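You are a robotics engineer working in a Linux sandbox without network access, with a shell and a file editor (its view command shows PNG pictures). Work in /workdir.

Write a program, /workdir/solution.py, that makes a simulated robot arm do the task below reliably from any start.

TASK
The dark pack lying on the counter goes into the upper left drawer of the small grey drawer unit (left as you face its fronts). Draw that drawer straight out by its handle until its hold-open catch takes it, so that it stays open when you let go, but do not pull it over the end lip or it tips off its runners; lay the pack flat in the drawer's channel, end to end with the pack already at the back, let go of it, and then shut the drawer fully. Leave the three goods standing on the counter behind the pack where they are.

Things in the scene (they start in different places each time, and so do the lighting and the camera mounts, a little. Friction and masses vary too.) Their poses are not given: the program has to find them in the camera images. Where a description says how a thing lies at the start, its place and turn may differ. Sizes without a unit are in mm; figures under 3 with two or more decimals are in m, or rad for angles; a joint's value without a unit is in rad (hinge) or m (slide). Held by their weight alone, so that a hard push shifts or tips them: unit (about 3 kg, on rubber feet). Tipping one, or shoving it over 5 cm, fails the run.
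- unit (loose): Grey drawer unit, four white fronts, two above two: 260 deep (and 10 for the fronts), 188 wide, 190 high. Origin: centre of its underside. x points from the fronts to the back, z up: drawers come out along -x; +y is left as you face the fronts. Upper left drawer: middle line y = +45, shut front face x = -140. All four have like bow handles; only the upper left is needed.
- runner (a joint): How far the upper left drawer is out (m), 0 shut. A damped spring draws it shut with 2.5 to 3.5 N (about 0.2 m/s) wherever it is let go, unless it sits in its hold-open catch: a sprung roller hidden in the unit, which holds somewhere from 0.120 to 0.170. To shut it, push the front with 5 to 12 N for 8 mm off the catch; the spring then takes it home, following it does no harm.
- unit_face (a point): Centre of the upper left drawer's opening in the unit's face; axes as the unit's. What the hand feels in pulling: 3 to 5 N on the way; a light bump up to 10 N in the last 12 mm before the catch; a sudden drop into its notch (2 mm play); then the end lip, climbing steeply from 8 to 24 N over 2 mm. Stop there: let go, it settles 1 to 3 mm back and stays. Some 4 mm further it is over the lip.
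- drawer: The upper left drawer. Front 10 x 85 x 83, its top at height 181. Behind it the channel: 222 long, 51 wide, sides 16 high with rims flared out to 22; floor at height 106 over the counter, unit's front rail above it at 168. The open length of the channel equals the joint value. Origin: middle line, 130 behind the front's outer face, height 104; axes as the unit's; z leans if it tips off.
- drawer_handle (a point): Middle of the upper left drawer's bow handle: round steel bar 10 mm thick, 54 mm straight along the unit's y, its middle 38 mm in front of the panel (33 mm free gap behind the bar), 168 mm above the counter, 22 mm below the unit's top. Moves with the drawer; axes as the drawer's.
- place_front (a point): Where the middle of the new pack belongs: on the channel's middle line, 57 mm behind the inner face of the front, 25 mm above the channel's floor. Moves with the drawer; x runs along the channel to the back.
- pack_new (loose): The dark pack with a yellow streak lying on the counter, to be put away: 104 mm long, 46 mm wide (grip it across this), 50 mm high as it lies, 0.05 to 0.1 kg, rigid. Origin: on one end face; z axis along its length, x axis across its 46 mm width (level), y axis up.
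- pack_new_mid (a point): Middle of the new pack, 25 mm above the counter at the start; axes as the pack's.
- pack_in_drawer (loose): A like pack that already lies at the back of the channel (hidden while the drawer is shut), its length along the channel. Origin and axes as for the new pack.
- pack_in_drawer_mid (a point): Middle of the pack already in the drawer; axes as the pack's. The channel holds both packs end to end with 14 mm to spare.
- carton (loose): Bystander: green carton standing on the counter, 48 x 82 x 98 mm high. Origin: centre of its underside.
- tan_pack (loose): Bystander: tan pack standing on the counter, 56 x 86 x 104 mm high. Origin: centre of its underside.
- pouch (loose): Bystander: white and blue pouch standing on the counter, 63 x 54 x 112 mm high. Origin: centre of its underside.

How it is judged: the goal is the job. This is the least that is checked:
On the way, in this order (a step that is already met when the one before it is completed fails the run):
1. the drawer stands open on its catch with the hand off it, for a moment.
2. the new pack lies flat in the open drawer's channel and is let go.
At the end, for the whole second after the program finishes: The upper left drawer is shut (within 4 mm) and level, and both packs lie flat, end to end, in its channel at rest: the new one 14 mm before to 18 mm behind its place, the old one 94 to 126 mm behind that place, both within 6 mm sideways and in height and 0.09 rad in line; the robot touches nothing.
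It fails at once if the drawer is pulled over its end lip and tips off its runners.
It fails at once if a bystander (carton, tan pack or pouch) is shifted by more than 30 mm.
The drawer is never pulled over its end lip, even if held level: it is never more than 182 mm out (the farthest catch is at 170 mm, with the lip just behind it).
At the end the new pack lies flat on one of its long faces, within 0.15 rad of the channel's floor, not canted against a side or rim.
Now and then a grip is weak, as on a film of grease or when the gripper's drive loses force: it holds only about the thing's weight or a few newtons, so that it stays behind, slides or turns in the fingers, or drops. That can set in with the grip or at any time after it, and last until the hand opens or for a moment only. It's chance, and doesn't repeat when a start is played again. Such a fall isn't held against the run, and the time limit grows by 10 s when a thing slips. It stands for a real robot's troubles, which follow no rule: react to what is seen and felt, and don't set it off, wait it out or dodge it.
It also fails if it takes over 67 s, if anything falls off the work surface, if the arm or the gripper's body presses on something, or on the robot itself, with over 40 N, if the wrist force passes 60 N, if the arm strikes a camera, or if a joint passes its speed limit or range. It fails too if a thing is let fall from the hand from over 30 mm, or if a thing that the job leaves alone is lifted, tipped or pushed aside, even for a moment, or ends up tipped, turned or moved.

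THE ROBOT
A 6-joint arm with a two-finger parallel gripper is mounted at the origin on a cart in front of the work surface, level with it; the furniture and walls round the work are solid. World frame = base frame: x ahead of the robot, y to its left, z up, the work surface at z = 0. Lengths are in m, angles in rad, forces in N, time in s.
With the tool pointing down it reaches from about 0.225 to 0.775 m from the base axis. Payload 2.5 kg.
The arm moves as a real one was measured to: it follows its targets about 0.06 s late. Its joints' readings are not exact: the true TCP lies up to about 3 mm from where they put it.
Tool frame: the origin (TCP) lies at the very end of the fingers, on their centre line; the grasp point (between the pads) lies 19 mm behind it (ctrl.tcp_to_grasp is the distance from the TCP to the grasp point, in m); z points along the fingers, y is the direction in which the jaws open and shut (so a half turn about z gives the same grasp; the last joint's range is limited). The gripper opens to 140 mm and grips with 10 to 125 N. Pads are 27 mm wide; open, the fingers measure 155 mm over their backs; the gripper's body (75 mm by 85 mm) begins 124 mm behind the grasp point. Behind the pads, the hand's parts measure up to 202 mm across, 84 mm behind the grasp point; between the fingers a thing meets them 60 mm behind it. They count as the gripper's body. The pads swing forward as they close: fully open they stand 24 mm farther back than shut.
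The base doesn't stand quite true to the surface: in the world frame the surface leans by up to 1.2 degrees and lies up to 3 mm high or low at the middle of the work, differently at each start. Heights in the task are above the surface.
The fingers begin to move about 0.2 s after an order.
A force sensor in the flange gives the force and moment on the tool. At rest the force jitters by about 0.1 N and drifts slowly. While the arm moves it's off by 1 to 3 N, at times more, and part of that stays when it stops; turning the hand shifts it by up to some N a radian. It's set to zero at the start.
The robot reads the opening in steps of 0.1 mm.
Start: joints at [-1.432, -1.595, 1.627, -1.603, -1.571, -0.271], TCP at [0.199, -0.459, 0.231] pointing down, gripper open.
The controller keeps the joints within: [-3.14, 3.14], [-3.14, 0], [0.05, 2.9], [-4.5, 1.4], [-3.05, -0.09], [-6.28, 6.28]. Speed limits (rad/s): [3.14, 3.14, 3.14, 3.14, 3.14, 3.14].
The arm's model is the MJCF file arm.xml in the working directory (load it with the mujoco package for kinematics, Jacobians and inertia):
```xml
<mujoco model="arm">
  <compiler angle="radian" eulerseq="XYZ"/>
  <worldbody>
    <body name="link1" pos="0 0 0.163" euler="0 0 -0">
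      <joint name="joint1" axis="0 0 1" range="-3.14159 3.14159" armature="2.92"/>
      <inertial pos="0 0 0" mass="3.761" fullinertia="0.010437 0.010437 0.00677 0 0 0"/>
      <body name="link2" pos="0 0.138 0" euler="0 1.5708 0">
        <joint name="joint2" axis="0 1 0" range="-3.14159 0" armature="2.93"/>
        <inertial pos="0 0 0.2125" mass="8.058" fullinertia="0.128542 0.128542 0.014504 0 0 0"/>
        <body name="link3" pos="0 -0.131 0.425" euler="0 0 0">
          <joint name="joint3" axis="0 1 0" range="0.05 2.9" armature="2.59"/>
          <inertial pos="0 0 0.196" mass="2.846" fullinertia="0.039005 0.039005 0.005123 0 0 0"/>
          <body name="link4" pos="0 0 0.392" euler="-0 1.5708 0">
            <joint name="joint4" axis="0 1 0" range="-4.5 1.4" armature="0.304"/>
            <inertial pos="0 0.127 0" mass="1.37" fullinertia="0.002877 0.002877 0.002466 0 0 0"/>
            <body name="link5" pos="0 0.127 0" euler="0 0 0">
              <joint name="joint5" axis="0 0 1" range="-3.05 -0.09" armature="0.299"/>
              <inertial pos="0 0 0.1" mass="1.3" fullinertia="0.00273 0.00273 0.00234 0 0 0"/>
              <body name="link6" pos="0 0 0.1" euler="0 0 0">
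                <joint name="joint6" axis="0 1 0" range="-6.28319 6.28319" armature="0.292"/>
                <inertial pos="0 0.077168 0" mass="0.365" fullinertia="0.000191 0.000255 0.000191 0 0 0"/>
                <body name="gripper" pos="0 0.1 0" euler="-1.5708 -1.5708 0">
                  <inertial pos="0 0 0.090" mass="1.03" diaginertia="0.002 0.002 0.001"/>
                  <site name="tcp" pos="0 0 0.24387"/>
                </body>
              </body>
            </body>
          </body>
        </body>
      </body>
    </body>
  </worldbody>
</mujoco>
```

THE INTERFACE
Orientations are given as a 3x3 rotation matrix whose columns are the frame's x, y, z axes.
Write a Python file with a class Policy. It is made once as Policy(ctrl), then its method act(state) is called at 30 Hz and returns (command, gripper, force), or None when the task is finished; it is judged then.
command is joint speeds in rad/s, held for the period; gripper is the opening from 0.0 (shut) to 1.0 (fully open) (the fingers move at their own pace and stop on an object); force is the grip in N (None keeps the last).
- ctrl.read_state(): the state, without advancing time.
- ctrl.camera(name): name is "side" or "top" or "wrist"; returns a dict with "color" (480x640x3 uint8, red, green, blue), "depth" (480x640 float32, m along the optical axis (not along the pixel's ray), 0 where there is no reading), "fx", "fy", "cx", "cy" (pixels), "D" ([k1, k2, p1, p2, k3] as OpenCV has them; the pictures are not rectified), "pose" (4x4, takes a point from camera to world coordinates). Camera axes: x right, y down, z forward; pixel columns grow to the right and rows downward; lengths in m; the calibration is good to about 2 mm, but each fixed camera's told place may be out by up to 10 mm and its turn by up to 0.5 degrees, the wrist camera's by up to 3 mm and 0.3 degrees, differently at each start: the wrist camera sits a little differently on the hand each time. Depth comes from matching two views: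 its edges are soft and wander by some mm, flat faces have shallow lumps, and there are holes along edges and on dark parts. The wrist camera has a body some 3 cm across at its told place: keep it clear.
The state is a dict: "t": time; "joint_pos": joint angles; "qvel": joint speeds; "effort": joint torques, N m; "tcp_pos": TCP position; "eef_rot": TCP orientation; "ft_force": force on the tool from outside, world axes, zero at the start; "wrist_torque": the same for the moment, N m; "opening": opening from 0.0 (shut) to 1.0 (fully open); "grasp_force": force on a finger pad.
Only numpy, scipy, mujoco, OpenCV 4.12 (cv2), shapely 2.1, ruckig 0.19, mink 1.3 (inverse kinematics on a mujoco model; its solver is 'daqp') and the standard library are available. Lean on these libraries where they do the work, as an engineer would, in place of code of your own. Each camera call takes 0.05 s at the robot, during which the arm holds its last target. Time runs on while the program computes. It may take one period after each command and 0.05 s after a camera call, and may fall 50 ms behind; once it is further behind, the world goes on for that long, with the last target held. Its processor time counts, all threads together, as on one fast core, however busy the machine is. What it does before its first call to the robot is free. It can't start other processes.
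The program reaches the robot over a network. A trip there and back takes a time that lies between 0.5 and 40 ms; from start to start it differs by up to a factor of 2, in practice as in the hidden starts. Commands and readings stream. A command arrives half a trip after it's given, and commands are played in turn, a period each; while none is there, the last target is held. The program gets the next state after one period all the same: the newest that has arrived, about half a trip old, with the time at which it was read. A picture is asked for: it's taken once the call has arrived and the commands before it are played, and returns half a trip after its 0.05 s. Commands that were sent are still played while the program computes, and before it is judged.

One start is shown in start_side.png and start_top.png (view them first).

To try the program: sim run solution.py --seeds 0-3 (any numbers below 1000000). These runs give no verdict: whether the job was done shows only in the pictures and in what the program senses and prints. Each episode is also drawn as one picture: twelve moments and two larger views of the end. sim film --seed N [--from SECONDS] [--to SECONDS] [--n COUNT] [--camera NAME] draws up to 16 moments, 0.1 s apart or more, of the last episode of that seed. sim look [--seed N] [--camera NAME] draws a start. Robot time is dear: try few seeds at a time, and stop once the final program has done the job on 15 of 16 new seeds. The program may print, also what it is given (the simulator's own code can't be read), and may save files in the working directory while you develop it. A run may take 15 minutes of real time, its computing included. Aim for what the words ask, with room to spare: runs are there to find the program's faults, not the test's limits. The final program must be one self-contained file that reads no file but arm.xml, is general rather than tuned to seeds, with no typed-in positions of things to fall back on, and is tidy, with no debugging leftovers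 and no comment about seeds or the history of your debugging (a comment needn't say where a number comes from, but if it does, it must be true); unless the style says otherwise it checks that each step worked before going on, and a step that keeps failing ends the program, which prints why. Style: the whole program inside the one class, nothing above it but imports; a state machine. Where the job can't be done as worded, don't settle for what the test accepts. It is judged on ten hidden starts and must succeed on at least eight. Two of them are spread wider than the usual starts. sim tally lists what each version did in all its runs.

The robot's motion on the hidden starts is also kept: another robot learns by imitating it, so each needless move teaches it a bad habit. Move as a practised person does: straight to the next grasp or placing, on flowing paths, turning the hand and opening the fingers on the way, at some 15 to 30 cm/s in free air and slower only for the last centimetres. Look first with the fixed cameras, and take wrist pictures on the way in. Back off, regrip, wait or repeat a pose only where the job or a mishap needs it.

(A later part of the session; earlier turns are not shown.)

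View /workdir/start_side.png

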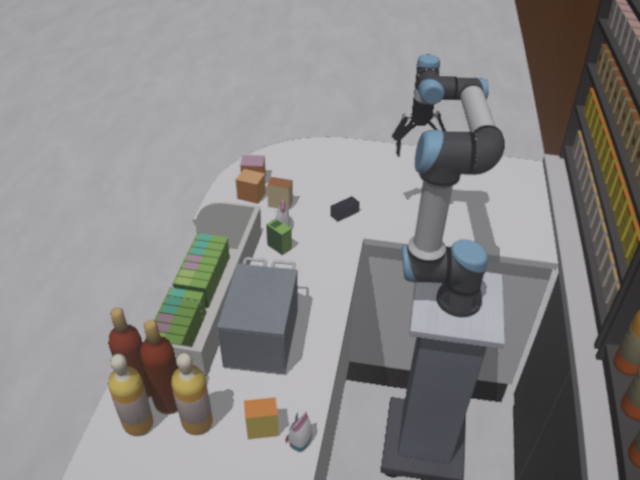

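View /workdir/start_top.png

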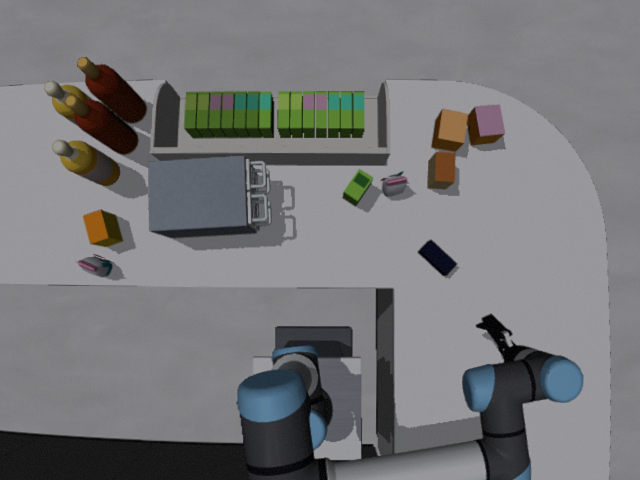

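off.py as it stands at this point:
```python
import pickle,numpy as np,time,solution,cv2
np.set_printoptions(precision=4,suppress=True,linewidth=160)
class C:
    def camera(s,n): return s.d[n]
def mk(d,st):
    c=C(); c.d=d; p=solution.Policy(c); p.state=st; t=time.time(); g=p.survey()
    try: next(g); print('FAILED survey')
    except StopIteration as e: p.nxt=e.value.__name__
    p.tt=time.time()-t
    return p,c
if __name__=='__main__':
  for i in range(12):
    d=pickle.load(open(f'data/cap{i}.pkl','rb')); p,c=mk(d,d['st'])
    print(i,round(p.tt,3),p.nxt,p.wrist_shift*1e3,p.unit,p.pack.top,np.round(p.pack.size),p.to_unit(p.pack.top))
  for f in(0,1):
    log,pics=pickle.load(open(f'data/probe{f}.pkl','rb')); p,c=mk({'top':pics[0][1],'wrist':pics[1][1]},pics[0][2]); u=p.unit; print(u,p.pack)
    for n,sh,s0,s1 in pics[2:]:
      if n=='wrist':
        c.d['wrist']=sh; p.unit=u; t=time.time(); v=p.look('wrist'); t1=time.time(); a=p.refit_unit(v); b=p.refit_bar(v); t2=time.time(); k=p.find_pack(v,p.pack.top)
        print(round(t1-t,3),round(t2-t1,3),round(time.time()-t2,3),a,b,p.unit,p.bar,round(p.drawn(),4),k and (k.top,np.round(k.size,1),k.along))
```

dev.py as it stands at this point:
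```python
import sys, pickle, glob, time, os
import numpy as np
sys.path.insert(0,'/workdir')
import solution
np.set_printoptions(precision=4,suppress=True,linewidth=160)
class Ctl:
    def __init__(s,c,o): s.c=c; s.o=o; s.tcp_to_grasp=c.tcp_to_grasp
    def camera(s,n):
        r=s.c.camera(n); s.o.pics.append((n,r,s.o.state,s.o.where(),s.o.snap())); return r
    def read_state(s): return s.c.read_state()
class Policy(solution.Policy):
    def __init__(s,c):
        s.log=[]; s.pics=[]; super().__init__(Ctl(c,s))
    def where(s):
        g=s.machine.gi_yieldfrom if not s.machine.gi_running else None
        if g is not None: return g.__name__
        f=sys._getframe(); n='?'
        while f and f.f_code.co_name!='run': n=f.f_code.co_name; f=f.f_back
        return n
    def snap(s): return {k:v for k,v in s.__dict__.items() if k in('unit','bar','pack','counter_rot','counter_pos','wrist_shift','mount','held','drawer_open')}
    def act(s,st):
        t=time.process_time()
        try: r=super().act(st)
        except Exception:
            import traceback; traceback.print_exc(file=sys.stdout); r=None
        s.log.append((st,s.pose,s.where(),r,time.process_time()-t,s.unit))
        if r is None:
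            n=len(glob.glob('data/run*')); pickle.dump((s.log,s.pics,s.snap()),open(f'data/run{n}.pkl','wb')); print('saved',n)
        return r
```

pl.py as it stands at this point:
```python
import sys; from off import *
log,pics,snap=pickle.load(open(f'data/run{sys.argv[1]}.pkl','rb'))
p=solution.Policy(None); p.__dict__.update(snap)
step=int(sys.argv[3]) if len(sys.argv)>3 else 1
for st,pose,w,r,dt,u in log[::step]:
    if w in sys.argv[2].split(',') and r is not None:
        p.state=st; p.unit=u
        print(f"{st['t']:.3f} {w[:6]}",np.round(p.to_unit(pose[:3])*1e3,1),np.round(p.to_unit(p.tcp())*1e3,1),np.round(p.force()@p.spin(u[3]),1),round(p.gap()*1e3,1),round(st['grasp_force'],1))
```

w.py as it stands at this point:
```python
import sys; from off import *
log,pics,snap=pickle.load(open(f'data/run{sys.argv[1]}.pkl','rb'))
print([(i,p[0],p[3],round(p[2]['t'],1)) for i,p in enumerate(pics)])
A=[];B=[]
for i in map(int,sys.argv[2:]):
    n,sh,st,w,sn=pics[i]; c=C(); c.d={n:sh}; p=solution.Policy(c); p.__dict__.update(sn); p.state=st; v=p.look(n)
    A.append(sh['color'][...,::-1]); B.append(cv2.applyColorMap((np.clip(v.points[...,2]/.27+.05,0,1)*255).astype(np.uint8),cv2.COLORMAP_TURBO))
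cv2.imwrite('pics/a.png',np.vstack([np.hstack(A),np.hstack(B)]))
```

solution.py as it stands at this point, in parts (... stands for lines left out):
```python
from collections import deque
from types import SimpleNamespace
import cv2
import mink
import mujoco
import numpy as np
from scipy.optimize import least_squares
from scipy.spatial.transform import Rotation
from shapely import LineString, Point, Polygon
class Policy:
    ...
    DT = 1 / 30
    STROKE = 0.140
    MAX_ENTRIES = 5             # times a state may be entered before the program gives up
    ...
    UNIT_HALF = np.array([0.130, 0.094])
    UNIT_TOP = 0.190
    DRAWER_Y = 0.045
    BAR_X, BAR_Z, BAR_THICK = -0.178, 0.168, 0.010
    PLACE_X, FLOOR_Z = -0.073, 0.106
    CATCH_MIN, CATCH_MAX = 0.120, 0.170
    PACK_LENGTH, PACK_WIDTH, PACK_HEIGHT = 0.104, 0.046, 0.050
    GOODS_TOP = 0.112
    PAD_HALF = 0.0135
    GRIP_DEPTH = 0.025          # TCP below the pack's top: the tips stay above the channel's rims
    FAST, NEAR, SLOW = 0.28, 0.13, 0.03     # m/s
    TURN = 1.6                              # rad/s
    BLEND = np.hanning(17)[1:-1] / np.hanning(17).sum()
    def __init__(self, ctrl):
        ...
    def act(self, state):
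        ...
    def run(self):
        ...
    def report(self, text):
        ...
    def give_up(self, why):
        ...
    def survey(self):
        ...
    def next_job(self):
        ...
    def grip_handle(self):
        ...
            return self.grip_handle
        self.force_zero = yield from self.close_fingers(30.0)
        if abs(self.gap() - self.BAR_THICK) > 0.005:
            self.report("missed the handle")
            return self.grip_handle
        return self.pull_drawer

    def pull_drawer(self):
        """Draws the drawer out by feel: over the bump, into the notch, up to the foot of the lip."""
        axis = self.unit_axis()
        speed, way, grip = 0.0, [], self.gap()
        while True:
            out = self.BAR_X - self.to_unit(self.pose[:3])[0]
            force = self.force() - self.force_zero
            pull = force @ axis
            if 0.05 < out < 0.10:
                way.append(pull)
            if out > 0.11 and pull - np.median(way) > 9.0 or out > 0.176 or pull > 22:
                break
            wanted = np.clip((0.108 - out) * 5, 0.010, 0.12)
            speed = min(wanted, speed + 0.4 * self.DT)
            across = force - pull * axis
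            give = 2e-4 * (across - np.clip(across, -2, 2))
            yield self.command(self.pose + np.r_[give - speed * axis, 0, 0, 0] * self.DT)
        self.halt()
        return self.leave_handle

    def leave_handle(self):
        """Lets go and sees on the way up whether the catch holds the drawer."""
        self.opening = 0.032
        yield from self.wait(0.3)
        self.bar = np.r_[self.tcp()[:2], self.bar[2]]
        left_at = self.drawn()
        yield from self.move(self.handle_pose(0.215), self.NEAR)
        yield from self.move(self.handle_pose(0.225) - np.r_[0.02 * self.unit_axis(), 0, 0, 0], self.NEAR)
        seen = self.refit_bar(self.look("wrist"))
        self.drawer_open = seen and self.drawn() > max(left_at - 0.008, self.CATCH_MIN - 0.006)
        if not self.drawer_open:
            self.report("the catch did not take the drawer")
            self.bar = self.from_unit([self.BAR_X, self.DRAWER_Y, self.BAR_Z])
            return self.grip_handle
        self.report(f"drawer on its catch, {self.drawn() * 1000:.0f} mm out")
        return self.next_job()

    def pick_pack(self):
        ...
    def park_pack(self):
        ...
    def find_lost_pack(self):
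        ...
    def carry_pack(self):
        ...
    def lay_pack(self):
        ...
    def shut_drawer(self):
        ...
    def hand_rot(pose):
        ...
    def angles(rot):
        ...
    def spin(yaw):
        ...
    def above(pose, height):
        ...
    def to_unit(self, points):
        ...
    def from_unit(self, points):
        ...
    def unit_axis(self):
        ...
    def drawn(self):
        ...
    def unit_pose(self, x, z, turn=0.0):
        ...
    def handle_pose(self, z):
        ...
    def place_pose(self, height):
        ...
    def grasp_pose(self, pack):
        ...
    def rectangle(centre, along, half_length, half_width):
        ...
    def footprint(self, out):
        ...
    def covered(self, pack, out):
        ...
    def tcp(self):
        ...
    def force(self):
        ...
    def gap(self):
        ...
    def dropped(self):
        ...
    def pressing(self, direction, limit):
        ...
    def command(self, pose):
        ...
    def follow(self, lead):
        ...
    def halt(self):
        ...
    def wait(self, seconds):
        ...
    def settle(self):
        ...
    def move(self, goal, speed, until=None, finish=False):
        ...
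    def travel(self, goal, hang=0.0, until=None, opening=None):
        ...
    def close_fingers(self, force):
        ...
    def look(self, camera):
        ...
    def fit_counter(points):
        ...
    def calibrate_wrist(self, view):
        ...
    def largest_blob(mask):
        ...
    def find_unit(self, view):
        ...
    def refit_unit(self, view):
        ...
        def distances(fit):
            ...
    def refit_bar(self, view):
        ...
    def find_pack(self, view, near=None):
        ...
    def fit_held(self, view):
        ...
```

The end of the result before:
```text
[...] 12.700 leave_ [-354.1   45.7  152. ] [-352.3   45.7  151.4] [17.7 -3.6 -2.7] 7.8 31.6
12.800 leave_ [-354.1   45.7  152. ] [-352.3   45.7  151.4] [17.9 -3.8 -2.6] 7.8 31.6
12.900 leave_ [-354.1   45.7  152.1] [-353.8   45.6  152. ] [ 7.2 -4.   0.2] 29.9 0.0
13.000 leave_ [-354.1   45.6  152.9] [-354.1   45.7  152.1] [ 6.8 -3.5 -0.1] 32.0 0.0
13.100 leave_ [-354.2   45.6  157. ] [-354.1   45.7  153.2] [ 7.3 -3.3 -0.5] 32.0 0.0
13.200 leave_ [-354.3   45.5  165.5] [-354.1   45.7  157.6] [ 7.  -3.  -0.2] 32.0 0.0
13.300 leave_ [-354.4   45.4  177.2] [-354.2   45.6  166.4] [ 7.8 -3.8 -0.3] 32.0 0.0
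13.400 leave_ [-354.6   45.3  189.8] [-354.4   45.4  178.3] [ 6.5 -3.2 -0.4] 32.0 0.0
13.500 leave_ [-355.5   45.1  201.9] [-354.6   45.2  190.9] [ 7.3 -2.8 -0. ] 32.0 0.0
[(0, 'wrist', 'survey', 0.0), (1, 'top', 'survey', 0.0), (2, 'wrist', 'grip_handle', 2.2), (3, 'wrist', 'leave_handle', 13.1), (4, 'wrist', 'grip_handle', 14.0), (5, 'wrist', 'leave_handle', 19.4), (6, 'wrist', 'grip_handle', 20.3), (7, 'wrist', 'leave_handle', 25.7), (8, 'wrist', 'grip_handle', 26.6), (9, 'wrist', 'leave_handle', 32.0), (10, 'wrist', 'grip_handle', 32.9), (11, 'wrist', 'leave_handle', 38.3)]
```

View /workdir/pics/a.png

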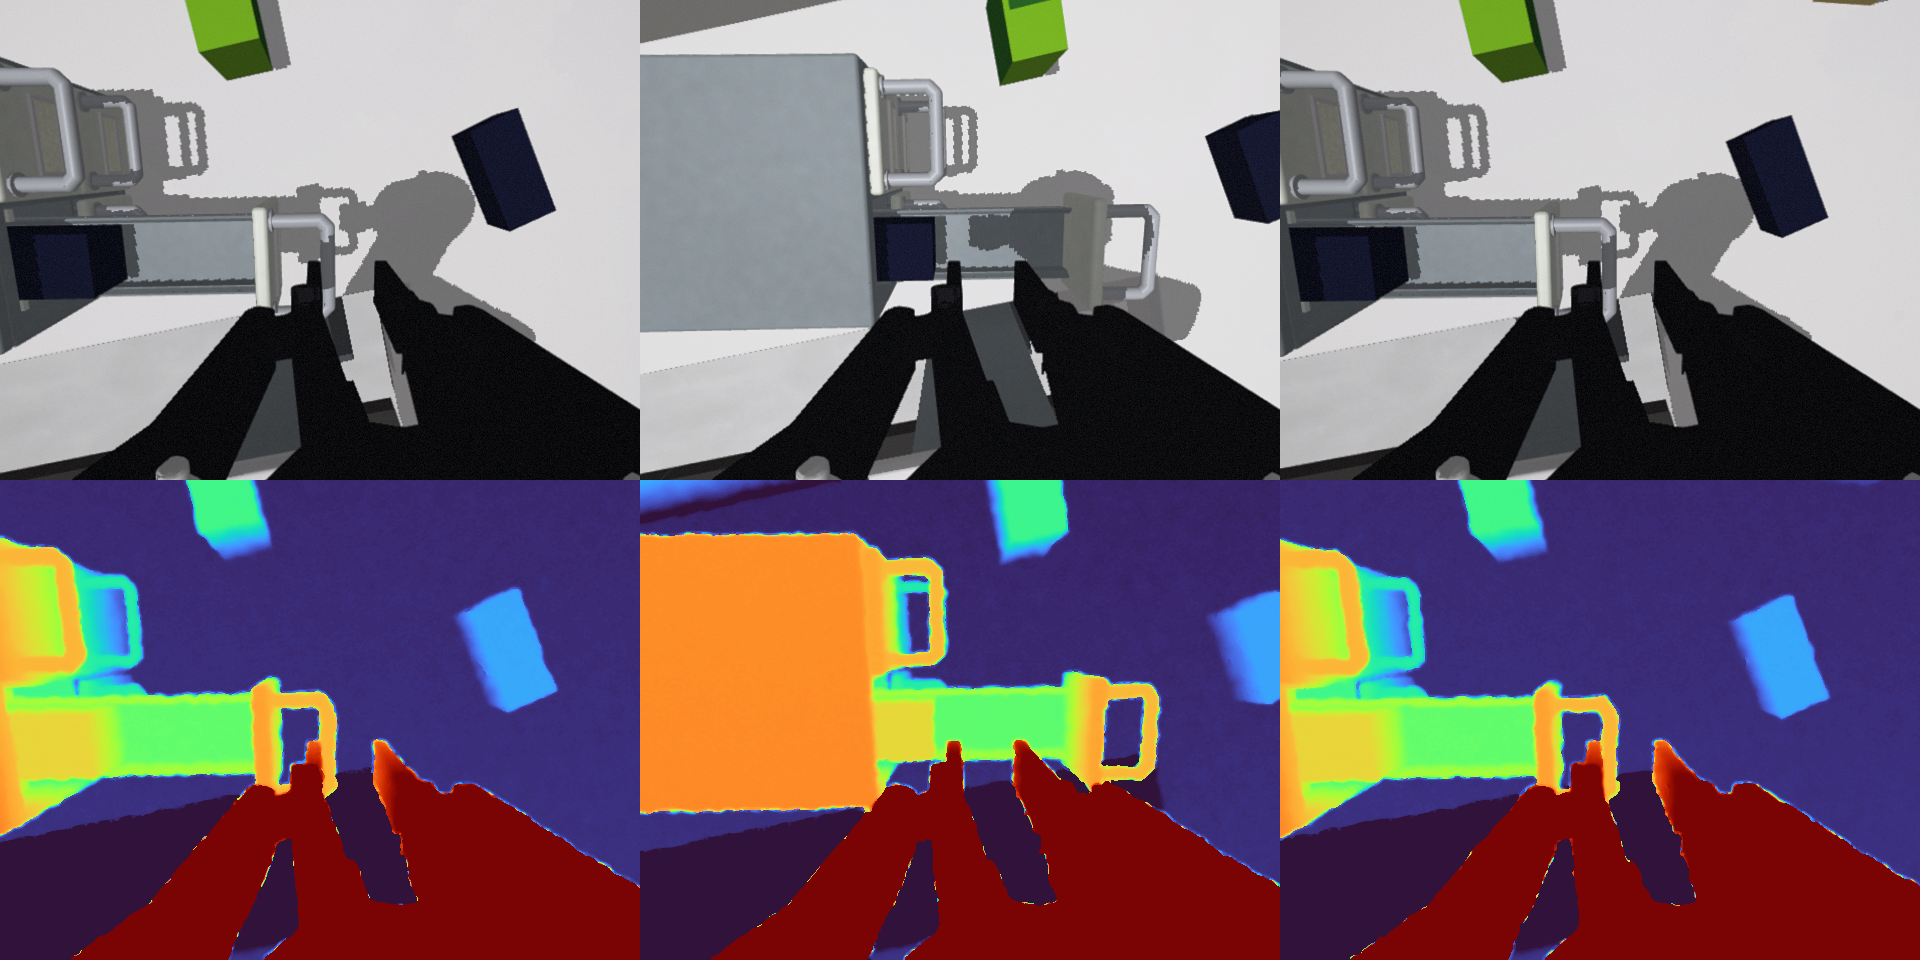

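```bash
cd /workdir; cat > e.py <<'E'
import sys; from off import *
def load(run,i):
    log,pics,snap=pickle.load(open(f'data/run{run}.pkl','rb'))
    n,sh,st,w,sn=pics[i]; c=C(); c.d={n:sh}; p=solution.Policy(c); p.__dict__.update(sn); p.state=st; return p,p.look(n)
if __name__=='__main__':
 for r,i in((0,2),(0,3),(0,4),(0,5),(0,6),(1,2),(1,3),(1,4)):
    p,v=load(r,i); d=p.drawn(); 
    if i%2==0: p.refit_unit(v)
    print(r,i,p.unit,round(d,4),p.refit_bar(v),round(p.drawn(),4))
    q=p.to_unit(v.points.reshape(-1,3)); k=(abs(q[:,1]-.045)<.022)&(abs(q[:,0]+.178+d)<.02)&(abs(q[:,2]-.168)<.02)
    print('   ',k.sum(),(k&v.flat.ravel()).sum(),np.percentile(q[k&v.flat.ravel()],[10,50,90],axis=0).T.ravel() if k.sum() else '')
E
python e.py
```

```text
0 2 [ 0.5403  0.1623 -0.0047  1.3858] 0.0 True 0.0002
    402 166 [-0.1799 -0.1782 -0.1766  0.0257  0.0335  0.0455  0.1715  0.172   0.1725]
0 3 [ 0.5403  0.1623 -0.0047  1.3858] 0.1761 True 0.1668
    926 492 [-0.3469 -0.3448 -0.3421  0.0266  0.0396  0.0608  0.1729  0.1735  0.174 ]
0 4 [ 0.5374  0.1564 -0.0047  1.4009] 0.0 True 0.1573
    920 788 [-0.1687 -0.1639 -0.1592  0.0266  0.0433  0.0612  0.1557  0.1562  0.1566]
0 5 [ 0.5374  0.1564 -0.0047  1.4009] 0.1761 True 0.1675
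    933 495 [-0.3476 -0.3455 -0.3435  0.0266  0.0426  0.0621  0.173   0.1737  0.1742]
0 6 [ 0.5339  0.1491 -0.0046  1.4068] 0.0 True 0.1575
    907 752 [-0.1688 -0.1639 -0.1592  0.027   0.043   0.0595  0.1556  0.1561  0.1566]
1 2 [ 0.5758  0.2499 -0.0046  1.7442] -0.0 True -0.0003
    578 261 [-0.1795 -0.1777 -0.1758  0.0264  0.0388  0.0525  0.1716  0.1723  0.1728]
1 3 [ 0.5758  0.2499 -0.0046  1.7442] 0.1758 True 0.167
    968 510 [-0.3472 -0.345  -0.343   0.0282  0.0456  0.0621  0.1725  0.1733  0.1738]
1 4 [ 0.577   0.2191 -0.0046  1.7585] 0.0 True 0.1338
Traceback (most recent call last):
  File "/workdir/e.py", line 11, in <module>
    print('   ',k.sum(),(k&v.flat.ravel()).sum(),np.percentile(q[k&v.flat.ravel()],[10,50,90],axis=0).T.ravel() if k.sum() else '')
                                                 ~~~~~~~~~~~~~^^^^^^^^^^^^^^^^^^^^^^^^^^^^^^^^^^^^^^^
IndexError: index -1 is out of bounds for axis 0 with size 0
```

```bash
cd /workdir; python - <<'E'
s=open('solution.py').read()
a=s.index("    def pull_drawer"); b=s.index("    def leave_handle")
s=s[:a]+'''    def pull_drawer(self):
        """Draws the drawer out by feel and stops at the drop into the notch, short of the lip."""
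        axis = self.unit_axis()
        speed, felt, grip = 0.0, deque(maxlen=8), self.gap()
        while True:
            aim = self.BAR_X - self.to_unit(self.pose[:3])[0]
            out = self.BAR_X - self.to_unit(self.tcp())[0]
            force = self.force() - self.force_zero
            pull = force @ axis
            if out > self.CATCH_MIN - 0.010:
                felt.append(pull)
                if max(felt) - pull > 3.2:
                    break
            if pull > 14.0 or aim > self.CATCH_MAX + 0.007:
                self.report("no notch felt")
                break
            wanted = np.clip((self.CATCH_MIN - 0.008 - aim) * 5, 0.022, 0.15)
            speed = min(wanted, speed + 0.5 * self.DT)
            across = force - pull * axis
            give = 4e-4 * (across - np.clip(across, -2, 2))
            yield self.command(self.pose + np.r_[give - speed * axis, 0, 0, 0] * self.DT)
        self.halt()
        return self.leave_handle

'''+s[b:]
s=s.replace("left_at - 0.008","left_at - 0.012")
open('solution.py','w').write(s)
E
sim run dev.py --seeds 0-1; python pl.py 2 pull_drawer,leave_handle | tail -60 | head -42
```

```text
seed 0: ran (20.47 s)
  peaks (forces smoothed over 0.04 s; joint_speed as a share of its limit): {'wrist_N': 9.05, 'joint_speed': 0.3}
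  printed:
      8.3 s  drawer on its catch, 160 mm out
     12.6 s  namespace(along=np.float64(-0.0009942880748288248), below=np.float64(-0.00036356814714952747), pitch=np.float64(0.008430163111296454))
     14.7 s  [-0.0001  0.      0.0006]
     18.6 s  drawer -0.4 mm out
    saved 2
seed 1: ran (20.61 s)
  peaks (forces smoothed over 0.04 s; joint_speed as a share of its limit): {'wrist_N': 8.54, 'joint_speed': 0.65}
  printed:
      7.6 s  drawer on its catch, 136 mm out
     12.7 s  namespace(along=np.float64(0.0012435155049048767), below=np.float64(-6.688248863045758e-05), pitch=np.float64(0.0018476392931850365))
     15.0 s  [-0.     -0.     -0.0009]
     18.8 s  drawer -1.0 mm out
    saved 3
seed 0 drawn, picture: /workdir/pics/film_18_0.png
seed 1 drawn, picture: /workdir/pics/film_18_1.png
2 run
6.317 pull_d [-318.1   45.3  153. ] [-315.4   45.5  152.8] [ 1.7 10.5  1.1] 7.8 31.1
6.350 pull_d [-318.9   45.3  153. ] [-316.1   45.5  152.8] [ 2.1 10.3  1.4] 7.8 31.1
6.383 pull_d [-319.6   45.3  153. ] [-316.9   45.5  152.8] [ 1.8 10.2  0.9] 7.8 31.1
6.417 pull_d [-320.3   45.3  153. ] [-317.6   45.5  152.8] [ 1.9 10.7  0.6] 7.8 31.1
6.450 pull_d [-321.1   45.3  153. ] [-318.3   45.5  152.8] [ 2.1 10.4  0.8] 7.8 31.1
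6.483 pull_d [-321.8   45.3  153. ] [-319.1   45.6  152.8] [ 1.7 10.7  1. ] 7.8 31.1
6.517 pull_d [-322.6   45.3  153. ] [-319.8   45.6  152.8] [ 1.4 10.7  0.7] 7.8 31.1
6.550 pull_d [-323.3   45.3  153. ] [-320.5   45.6  152.8] [ 1.4 10.6  0.7] 7.8 31.1
6.583 pull_d [-324.    45.3  153. ] [-321.3   45.6  152.8] [ 1.8 10.4  0.9] 7.8 31.1
6.617 pull_d [-324.8   45.3  153. ] [-322.    45.6  152.8] [ 2.3 10.5  0.9] 7.8 31.1
6.650 pull_d [-325.5   45.3  153. ] [-322.7   45.6  152.8] [ 1.8 10.   0.5] 7.8 31.1
6.683 pull_d [-326.2   45.3  153. ] [-323.5   45.6  152.8] [2.  9.6 0.8] 7.8 31.1
6.717 pull_d [-327.    45.3  153. ] [-324.2   45.6  152.8] [ 1.7 10.2  0.9] 7.8 31.1
6.750 pull_d [-327.7   45.3  153. ] [-324.9   45.6  152.8] [ 2.  10.2  1. ] 7.8 31.1
6.783 pull_d [-328.4   45.3  153. ] [-325.7   45.6  152.8] [ 1.7 10.7  0.7] 7.8 31.1
6.817 pull_d [-329.2   45.3  153. ] [-326.4   45.6  152.8] [ 1.8 10.3  0.3] 7.8 31.1
6.850 pull_d [-329.9   45.3  153. ] [-327.1   45.6  152.8] [1.9 9.8 0.9] 7.8 31.1
6.883 pull_d [-330.6   45.3  153. ] [-327.9   45.6  152.8] [ 2.1 10.2  0.9] 7.8 31.1
6.917 pull_d [-331.4   45.3  153. ] [-328.6   45.6  152.8] [ 1.8 10.8  1. ] 7.8 31.1
6.950 pull_d [-332.1   45.3  153. ] [-329.3   45.6  152.8] [ 1.8 10.6  1.1] 7.8 31.1
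6.983 pull_d [-332.8   45.3  153. ] [-330.1   45.6  152.8] [ 1.9 10.4  0.8] 7.8 31.1
7.017 pull_d [-333.6   45.4  153. ] [-330.8   45.6  152.8] [ 1.7 10.4  0.4] 7.8 31.1
7.050 pull_d [-334.3   45.4  153. ] [-331.5   45.6  152.8] [ 1.8 10.2  0.4] 7.8 31.0
7.083 pull_d [-335.    45.4  153. ] [-332.2   45.7  152.8] [ 2.8 10.2 -0.3] 7.8 31.0
7.117 pull_d [-335.8   45.4  153. ] [-332.9   45.7  152.7] [ 3.5 10.7 -0.3] 7.8 30.9
7.150 pull_d [-336.5   45.4  153. ] [-333.5   45.7  152.7] [ 3.9 10.5 -0.7] 7.8 30.9
7.183 pull_d [-337.2   45.4  153. ] [-334.2   45.8  152.6] [ 4.4 10.5 -1. ] 7.8 30.8
7.217 pull_d [-338.    45.4  153. ] [-334.9   45.8  152.6] [ 4.5 10.4 -1.4] 7.8 30.8
7.250 pull_d [-338.7   45.4  153. ] [-335.6   45.8  152.6] [ 4.2 10.1 -2. ] 7.8 30.8
7.283 pull_d [-339.4   45.4  153. ] [-336.3   45.8  152.6] [ 4.2  9.7 -1.4] 7.8 30.8
7.317 pull_d [-340.2   45.4  153. ] [-337.1   45.8  152.6] [ 3.  10.  -0.7] 7.8 30.9
7.350 pull_d [-340.9   45.4  153. ] [-338.    45.8  152.7] [ 1.4 10.   1.1] 7.8 31.0
7.383 leave_ [-340.9   45.4  153. ] [-339.    45.7  152.8] [-0.9 10.5  2.1] 7.8 31.1
7.417 leave_ [-340.9   45.4  153. ] [-339.9   45.6  152.9] [-1.8 11.   2.7] 7.8 31.2
7.450 leave_ [-340.9   45.4  153. ] [-340.3   45.6  152.9] [-0.8 10.1  1.3] 7.8 31.1
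7.483 leave_ [-340.9   45.4  153. ] [-340.4   45.6  152.9] [ 0.1 10.   1.1] 7.8 31.1
7.517 leave_ [-340.9   45.4  153. ] [-340.4   45.6  152.9] [-0.1 10.   1.1] 7.8 31.1
7.550 leave_ [-340.9   45.4  153. ] [-340.4   45.6  152.9] [-0.  10.1  1.5] 7.8 31.1
7.583 leave_ [-340.9   45.4  153. ] [-340.4   45.6  152.9] [-0.   9.9  1.3] 7.8 31.1
7.617 leave_ [-340.9   45.4  153. ] [-340.6   45.6  152.9] [-4.   7.3  0.2] 13.8 0.0
7.650 leave_ [-340.9   45.4  153. ] [-340.8   45.4  153. ] [-4.   7.5  0.1] 21.9 0.0
7.683 leave_ [-340.9   45.4  153.1] [-340.9   45.4  153.1] [-3.7  7.6  0.1] 29.9 0.0
```

View /workdir/pics/film_18_0.png

```bash
cd /workdir; python w.py 2 5 6 7; python pl.py 2 lay_pack,shut_drawer 2; python pl.py 3 lay_pack 2
```

View /workdir/pics/a.png

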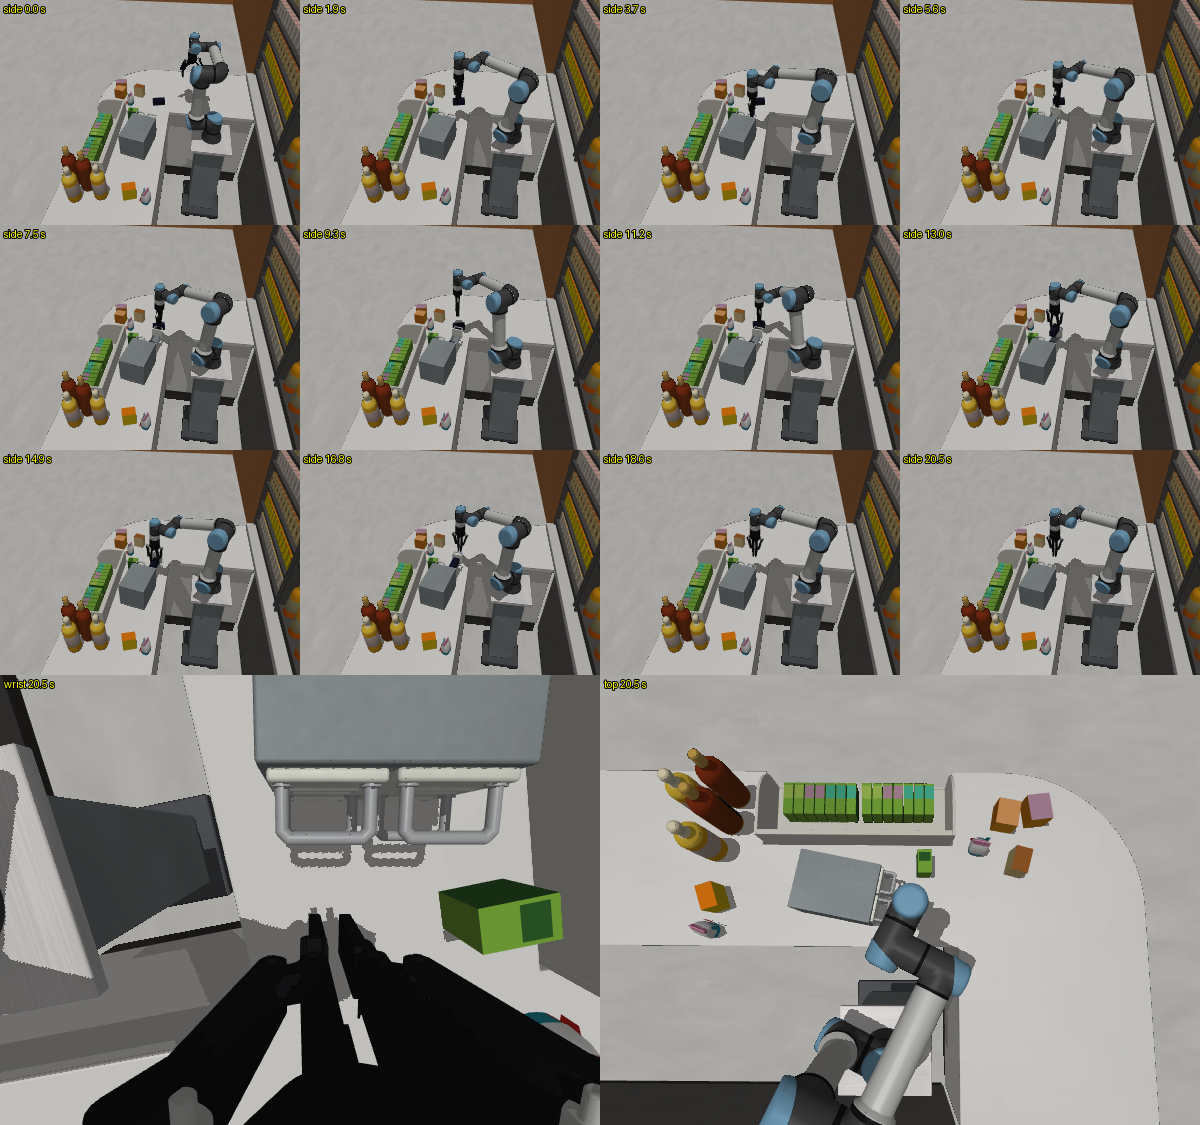

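```text
[(0, 'wrist', 'survey', 0.0), (1, 'top', 'survey', 0.0), (2, 'wrist', 'grip_handle', 2.2), (3, 'wrist', 'leave_handle', 8.3), (4, 'wrist', 'pick_pack', 9.2), (5, 'wrist', 'carry_pack', 12.6), (6, 'wrist', 'lay_pack', 15.5), (7, 'wrist', 'shut_drawer', 18.6)]
12.700 lay_pa [-242.1   44.   229.3] [-253.8   41.6  230.5] [-18.7   5.7  -0.1] 44.8 41.1
12.767 lay_pa [-235.1   45.3  227.5] [-245.8   43.3  229.7] [-16.1   6.3  -0.4] 44.8 41.1
12.833 lay_pa [-231.9   45.8  224.9] [-237.5   44.8  228.2] [-15.1   6.6   0.2] 44.8 41.1
12.900 lay_pa [-230.9   45.7  221.8] [-232.8   45.6  225.9] [-15.4   5.8  -0.8] 44.8 41.1
12.967 lay_pa [-230.6   45.5  218.1] [-231.1   45.8  223. ] [-16.4   5.    0.3] 44.8 41.1
13.033 lay_pa [-230.4   45.3  213.7] [-230.6   45.6  219.4] [-16.6   5.1  -0.1] 44.8 41.1
13.100 lay_pa [-230.3   45.1  208.5] [-230.5   45.3  215.3] [-15.8   5.2  -0.9] 44.8 41.1
13.167 lay_pa [-230.2   45.   202.6] [-230.3   45.1  210.4] [-16.4   5.8   0.2] 44.8 41.1
13.233 lay_pa [-230.2   45.   196.2] [-230.2   45.   204.7] [-16.3   5.2  -0.8] 44.8 41.1
13.300 lay_pa [-230.2   45.   189.8] [-230.2   45.   198.5] [-16.6   4.7  -1.3] 44.8 41.1
13.367 lay_pa [-230.2   45.   183.3] [-230.2   45.   192.1] [-16.1   5.2  -1. ] 44.8 41.1
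13.433 lay_pa [-230.2   45.   176.9] [-230.2   45.   185.6] [-16.1   6.    0. ] 44.8 41.1
13.500 lay_pa [-230.2   45.   170.8] [-230.2   45.   179.1] [-16.1   5.6  -0.8] 44.8 41.1
13.567 lay_pa [-230.2   45.   165.5] [-230.2   45.1  172.9] [-16.4   5.9  -1.1] 44.8 41.1
13.633 lay_pa [-230.2   45.   161.3] [-230.2   45.1  167.3] [-16.7   5.7  -1.5] 44.8 41.1
13.700 lay_pa [-230.2   45.   158.1] [-230.2   45.1  162.7] [-16.5   5.1  -1.2] 44.8 41.1
13.767 lay_pa [-230.2   45.   155.7] [-230.2   45.1  159.1] [-16.4   5.5  -0.4] 44.8 41.1
13.833 lay_pa [-230.2   45.   153.6] [-230.2   45.1  156.4] [-17.    5.9  -0.8] 44.8 41.1
13.900 lay_pa [-230.2   45.   151.6] [-230.2   45.1  154.3] [-16.6   5.9  -0.4] 44.8 41.1
13.967 lay_pa [-230.2   45.   149.6] [-230.2   45.   152.3] [-16.6   6.1   0. ] 44.8 41.1
14.033 lay_pa [-230.2   45.   147.6] [-230.2   45.1  150.3] [-16.    5.7  -0.4] 44.8 41.1
14.100 lay_pa [-230.2   45.   145.6] [-230.2   45.1  148.3] [-16.2   5.7   0.2] 44.8 41.1
14.167 lay_pa [-230.2   45.   143.6] [-230.2   45.1  146.3] [-16.    5.4  -0.1] 44.8 41.1
14.233 lay_pa [-230.2   45.   141.6] [-230.2   45.1  144.3] [-16.5   5.7  -0.5] 44.8 41.1
14.300 lay_pa [-230.2   45.   139.6] [-230.2   45.1  142.3] [-16.2   5.3  -0.5] 44.8 41.1
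14.367 lay_pa [-230.2   45.   137.6] [-230.2   45.1  140.3] [-16.4   5.6  -0.5] 44.8 41.1
14.433 lay_pa [-230.2   45.   135.6] [-230.2   45.1  138.3] [-16.8   5.2  -1.4] 44.8 41.1
14.500 lay_pa [-230.2   45.   133.7] [-230.2   45.1  136.3] [-16.    5.3  -0.3] 44.8 41.1
14.567 lay_pa [-230.2   45.   132.1] [-230.2   45.1  134.4] [-16.9   5.3  -0.4] 44.8 41.1
14.633 lay_pa [-230.2   45.   130.8] [-230.2   45.1  132.6] [-16.9   5.2  -1.1] 44.8 41.1
14.700 lay_pa [-230.2   45.   130.4] [-230.2   45.1  131.2] [-15.9   6.1   4.2] 44.8 41.5
14.767 lay_pa [-230.2   45.   130.4] [-230.4   44.9  130.7] [-17.4   6.5   7. ] 44.8 41.7
14.833 lay_pa [-230.2   45.   130.4] [-230.4   44.9  130.7] [-17.2   7.7   7.5] 44.8 41.8
14.900 lay_pa [-230.2   45.   130.4] [-230.4   44.9  130.8] [-17.1   7.5   7.5] 44.8 41.8
14.967 lay_pa [-230.2   45.   130.4] [-230.2   45.   130.5] [-16.4   5.5   0.4] 58.9 0.0
15.033 lay_pa [-230.2   45.   130.5] [-230.2   45.   130.4] [-16.5   5.2   0.2] 63.9 0.0
15.100 lay_pa [-230.2   45.   131.3] [-230.2   45.   130.5] [-16.    5.2   0.2] 63.9 0.0
15.167 lay_pa [-230.2   45.   133.6] [-230.2   45.   131. ] [-16.3   5.9  -0.1] 63.9 0.0
15.233 lay_pa [-230.2   45.   138. ] [-230.2   45.1  132.7] [-16.6   4.9  -0.8] 63.9 0.0
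15.300 lay_pa [-230.2   45.   144.4] [-230.2   45.2  136.2] [-16.7   5.4  -1. ] 63.9 0.0
15.367 lay_pa [-230.2   45.   152.4] [-230.2   45.2  141.9] [-16.8   5.1  -1. ] 63.9 0.0
15.433 lay_pa [-230.2   45.   161. ] [-230.2   45.1  149.4] [-16.6   5.   -0.7] 63.9 0.0
15.500 lay_pa [-230.2   45.   169.8] [-230.2   45.   157.8] [-16.9   4.9   0.3] 63.9 0.0
15.625 shut_d [-230.5   45.   178.4] [-230.3   44.6  170.1] [-15.8   4.2  -0.9] 63.9 0.0
15.692 shut_d [-232.2   45.   186.4] [-230.3   45.2  175.3] [-16.4   4.9  -1.5] 63.9 0.0
15.758 shut_d [-237.2   45.   193. ] [-231.5   45.   183.4] [-15.1   4.1   0. ] 63.9 0.0
15.825 shut_d [-246.7   45.   197.7] [-235.3   44.9  190.7] [-14.8   5.2   0.5] 58.0 0.0
15.892 shut_d [-260.7   45.   200.4] [-243.1   44.8  196.2] [-14.6   4.6   0.1] 41.6 0.0
15.958 shut_d [-278.    45.   201.8] [-255.4   44.8  199.7] [-14.5   5.    0. ] 24.9 0.0
16.025 shut_d [-296.7   45.   202.5] [-271.5   44.8  201.5] [-16.6   4.6   0.6] 12.5 0.0
16.092 shut_d [-315.6   45.   203.1] [-289.8   44.8  202.4] [-15.5   4.6   0.5] 12.0 0.0
16.158 shut_d [-333.8   45.   203.4] [-308.7   44.9  203. ] [-16.4   5.2   0.4] 12.0 0.0
16.225 shut_d [-349.7   45.   202.4] [-327.2   44.9  203.3] [-17.2   4.5  -0.1] 12.0 0.0
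16.292 shut_d [-361.5   45.   199.6] [-344.1   44.9  202.9] [-18.6   4.4   0.7] 12.0 0.0
16.358 shut_d [-368.7   45.   194.5] [-357.5   44.9  200.8] [-18.5   4.3   0.6] 12.0 0.0
16.425 shut_d [-371.8   45.   187.5] [-366.4   44.9  196.4] [-18.9   5.9   1.2] 12.0 0.0
16.492 shut_d [-372.6   45.   179.5] [-371.    44.9  190.1] [-17.3   5.3   0.7] 12.0 0.0
16.558 shut_d [-372.3   45.   171.7] [-372.6   44.9  182.5] [-17.5   5.8   0.2] 12.0 0.0
16.625 shut_d [-371.2   45.   165.2] [-372.5   45.   174.5] [-16.4   5.4  -0.5] 12.0 0.0
16.692 shut_d [-369.2   45.   160.7] [-371.6   45.1  167.5] [-16.3   6.5  -0.3] 12.0 0.0
16.758 shut_d [-366.3   45.   158. ] [-369.9   45.1  162.1] [-16.4   5.6  -0.3] 12.0 0.0
16.825 shut_d [-362.9   45.   156.8] [-367.3   45.1  158.8] [-16.3   4.9   0.4] 12.0 0.0
16.892 shut_d [-359.5   45.   156.3] [-364.1   45.1  157.1] [-17.    4.3   0.1] 12.0 0.0
16.958 shut_d [-356.3   45.   156.1] [-360.7   45.1  156.4] [-17.2   5.6  -0.1] 12.0 0.0
17.025 shut_d [-353.3   45.   156. ] [-357.4   45.   156.2] [-16.5   5.6   1. ] 12.0 0.0
17.092 shut_d [-350.6   45.   156. ] [-354.7   45.   156.1] [-21.3   5.5   1.8] 12.0 2.2
17.158 shut_d [-347.8   45.   156. ] [-351.7   45.   156.1] [-16.1   5.7   0.6] 12.0 0.0
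17.225 shut_d [-345.   45.  156.] [-348.8   45.   156. ] [-17.1   5.1  -0. ] 12.0 0.0
17.292 shut_d [-341.8   45.   156.1] [-346.   45.  156.] [-17.1   5.4   0.1] 12.0 0.0
17.358 shut_d [-338.1   45.   156.2] [-343.    45.   156.1] [-17.4   5.6  -0. ] 12.0 0.0
17.425 shut_d [-333.7   45.   156.4] [-339.5   45.   156.2] [-17.    5.7  -0.4] 12.0 0.0
17.492 shut_d [-328.7   45.   156.7] [-335.3   45.   156.4] [-16.9   5.1  -0.5] 12.0 0.0
17.558 shut_d [-323.3   45.   157.2] [-330.5   45.   156.6] [-16.4   5.9  -1.1] 12.0 0.0
17.625 shut_d [-317.7   45.   158. ] [-325.3   45.   157. ] [-16.    5.3  -0.7] 12.0 0.0
17.692 shut_d [-311.8   45.   159.6] [-319.7   45.   157.6] [-16.3   6.1  -0.1] 12.0 0.0
17.758 shut_d [-305.5   45.   162.4] [-313.9   45.1  159. ] [-16.8   5.9  -0.5] 12.0 0.0
17.825 shut_d [-298.8   45.   166.3] [-307.7   45.1  161.3] [-16.8   4.7  -0.1] 12.0 0.0
17.892 shut_d [-291.7   45.   171.1] [-301.2   45.1  164.8] [-15.3   4.9  -0.3] 12.0 0.0
17.958 shut_d [-284.6   45.   176.2] [-294.3   45.   169.3] [-15.7   6.1   0.8] 12.0 0.0
18.025 shut_d [-277.4   45.   181.4] [-287.2   45.   174.3] [-16.8   5.7  -0.2] 12.0 0.0
18.092 shut_d [-270.3   45.   186.6] [-280.    45.   179.5] [-17.1   6.1   0.6] 12.0 0.0
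18.158 shut_d [-263.1   45.   191.8] [-272.9   45.   184.7] [-17.    5.7  -0.6] 12.0 0.0
18.225 shut_d [-256.    45.   196.9] [-265.7   45.   189.9] [-18.    5.6   0. ] 12.0 0.0
18.292 shut_d [-249.5   45.   201.6] [-258.6   45.   195.1] [-16.6   4.5   0.5] 12.0 0.0
18.358 shut_d [-244.2   45.   205.5] [-251.9   44.9  200. ] [-16.3   5.3   1.6] 12.0 0.0
18.425 shut_d [-240.7   45.   208.1] [-246.1   44.9  204.2] [-15.8   6.    1.2] 12.0 0.0
18.492 shut_d [-238.8   45.   209.4] [-241.9   44.9  207.3] [-15.9   5.3   0.6] 12.0 0.0
18.558 shut_d [-238.1   45.   209.9] [-239.4   44.9  209.1] [-16.2   6.1   1. ] 12.0 0.0
12.725 lay_pa [-223.    53.1  230. ] [-240.6   61.9  230.5] [11.   4.6  0.4] 46.0 12.4
12.842 lay_pa [-214.7   48.9  228.6] [-225.7   54.5  230.1] [10.2  4.1 -0.3] 46.0 12.4
12.908 lay_pa [-210.4   46.7  226.4] [-217.5   50.4  229.1] [12.1  2.7 -0.4] 46.0 12.4
12.975 lay_pa [-209.    45.8  223.5] [-211.7   47.4  227.2] [12.2  2.9  0. ] 46.0 12.4
13.042 lay_pa [-209.    45.5  220.1] [-209.2   46.1  224.5] [12.3  3.9  0.1] 46.0 12.4
13.108 lay_pa [-209.3   45.3  216.2] [-208.8   45.6  221.3] [12.3  3.8 -0. ] 46.0 12.4
13.175 lay_pa [-209.5   45.1  211.4] [-209.2   45.3  217.6] [12.1  3.9  0. ] 46.0 12.4
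13.242 lay_pa [-209.7   45.   205.9] [-209.4   45.2  213.2] [11.5  3.1 -0.2] 46.0 12.4
13.308 lay_pa [-209.7   45.   199.7] [-209.6   45.   207.9] [11.9  3.1 -0.5] 46.0 12.4
13.375 lay_pa [-209.7   45.   193.3] [-209.7   45.   201.9] [12.1  3.7 -0.3] 46.0 12.4
13.442 lay_pa [-209.7   45.   186.8] [-209.7   45.   195.6] [11.1  4.8 -1. ] 46.0 12.4
13.508 lay_pa [-209.7   45.   180.4] [-209.7   45.   189.1] [11.6  4.1 -0.2] 46.0 12.4
13.575 lay_pa [-209.7   45.   174.1] [-209.7   45.   182.6] [11.1  4.4 -0.5] 46.0 12.4
13.642 lay_pa [-209.7   45.   168.3] [-209.7   45.1  176.3] [11.4  3.6 -1.3] 46.0 12.4
13.708 lay_pa [-209.7   45.   163.6] [-209.7   45.1  170.3] [11.6  4.2 -1.3] 46.0 12.4
13.775 lay_pa [-209.7   45.   159.9] [-209.7   45.1  165.1] [11.2  3.5 -1.1] 46.0 12.4
13.842 lay_pa [-209.7   45.   157.1] [-209.7   45.1  161. ] [11.4  3.8 -1.8] 46.0 12.4
13.908 lay_pa [-209.7   45.   154.9] [-209.7   45.1  157.9] [11.2  3.8 -1. ] 46.0 12.4
13.975 lay_pa [-209.7   45.   152.9] [-209.7   45.1  155.6] [11.4  3.6 -0.3] 46.0 12.4
14.042 lay_pa [-209.7   45.   150.9] [-209.7   45.   153.6] [11.1  3.8 -0.1] 46.0 12.4
14.108 lay_pa [-209.7   45.   148.9] [-209.7   45.1  151.6] [11.2  3.8 -0.3] 46.0 12.4
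14.175 lay_pa [-209.7   45.   146.9] [-209.7   45.   149.6] [11.6  3.5  0.1] 46.0 12.4
14.242 lay_pa [-209.7   45.   144.9] [-209.7   45.   147.6] [11.7  3.9 -0.1] 46.0 12.4
14.308 lay_pa [-209.7   45.   142.9] [-209.7   45.   145.6] [11.4  3.9 -0.5] 46.0 12.4
14.375 lay_pa [-209.7   45.   140.9] [-209.7   45.   143.6] [11.6  4.4 -0.3] 46.0 12.4
14.442 lay_pa [-209.7   45.   138.9] [-209.7   45.   141.6] [11.8  4.3 -1.5] 46.0 12.4
14.508 lay_pa [-209.7   45.   136.9] [-209.7   45.1  139.6] [12.1  3.8 -1.1] 46.0 12.4
14.575 lay_pa [-209.7   45.   135. ] [-209.7   45.   137.6] [12.1  3.9 -0.7] 46.0 12.4
14.642 lay_pa [-209.7   45.   133.1] [-209.7   45.1  135.6] [11.9  4.  -0.2] 46.0 12.4
14.708 lay_pa [-209.7   45.   131.7] [-209.7   45.1  133.7] [11.6  3.7 -0.7] 46.0 12.4
14.775 lay_pa [-209.7   45.   130.7] [-209.7   45.1  132.1] [11.4  3.6 -1.2] 46.0 12.4
14.842 lay_pa [-209.7   45.   130.1] [-209.7   45.   131. ] [11.7  4.   1.7] 46.0 12.2
14.908 lay_pa [-209.7   45.   130. ] [-209.7   45.   130.4] [11.7  4.6  1.5] 46.0 12.4
14.975 lay_pa [-209.7   45.   129.9] [-209.7   45.   130.1] [11.5  4.4  1.6] 46.0 12.5
15.042 lay_pa [-209.7   45.   129.9] [-209.7   45.   130. ] [11.6  4.3  1.6] 46.0 12.5
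15.108 lay_pa [-209.7   45.   129.9] [-209.7   45.   130. ] [11.4  4.4  1.1] 46.0 12.4
15.175 lay_pa [-209.7   45.   129.9] [-209.7   45.   130. ] [11.6  4.4  1.5] 46.0 12.4
15.242 lay_pa [-209.7   45.   129.9] [-209.7   45.   129.9] [11.7  3.9  0.2] 60.0 0.0
15.308 lay_pa [-209.7   45.   130.1] [-209.7   45.   130. ] [11.6  3.9  0. ] 63.9 0.0
15.375 lay_pa [-209.7   45.   130.9] [-209.7   45.   130. ] [11.2  4.  -0.1] 63.9 0.0
15.442 lay_pa [-209.7   45.   133.2] [-209.7   45.1  130.5] [11.2  3.8  0.2] 63.9 0.0
15.508 lay_pa [-209.7   45.   137.6] [-209.7   45.1  132.2] [11.8  3.7 -0.7] 63.9 0.0
15.575 lay_pa [-209.7   45.   144. ] [-209.7   45.2  135.7] [11.5  4.5 -1.1] 63.9 0.0
15.642 lay_pa [-209.7   45.   151.9] [-209.7   45.2  141.4] [11.3  4.6 -1.3] 63.9 0.0
15.708 lay_pa [-209.7   45.   160.6] [-209.7   45.1  148.9] [11.6  4.7 -1.2] 63.9 0.0
15.775 lay_pa [-209.7   45.   169.3] [-209.7   45.1  157.3] [11.5  3.7 -1.9] 63.9 0.0
```

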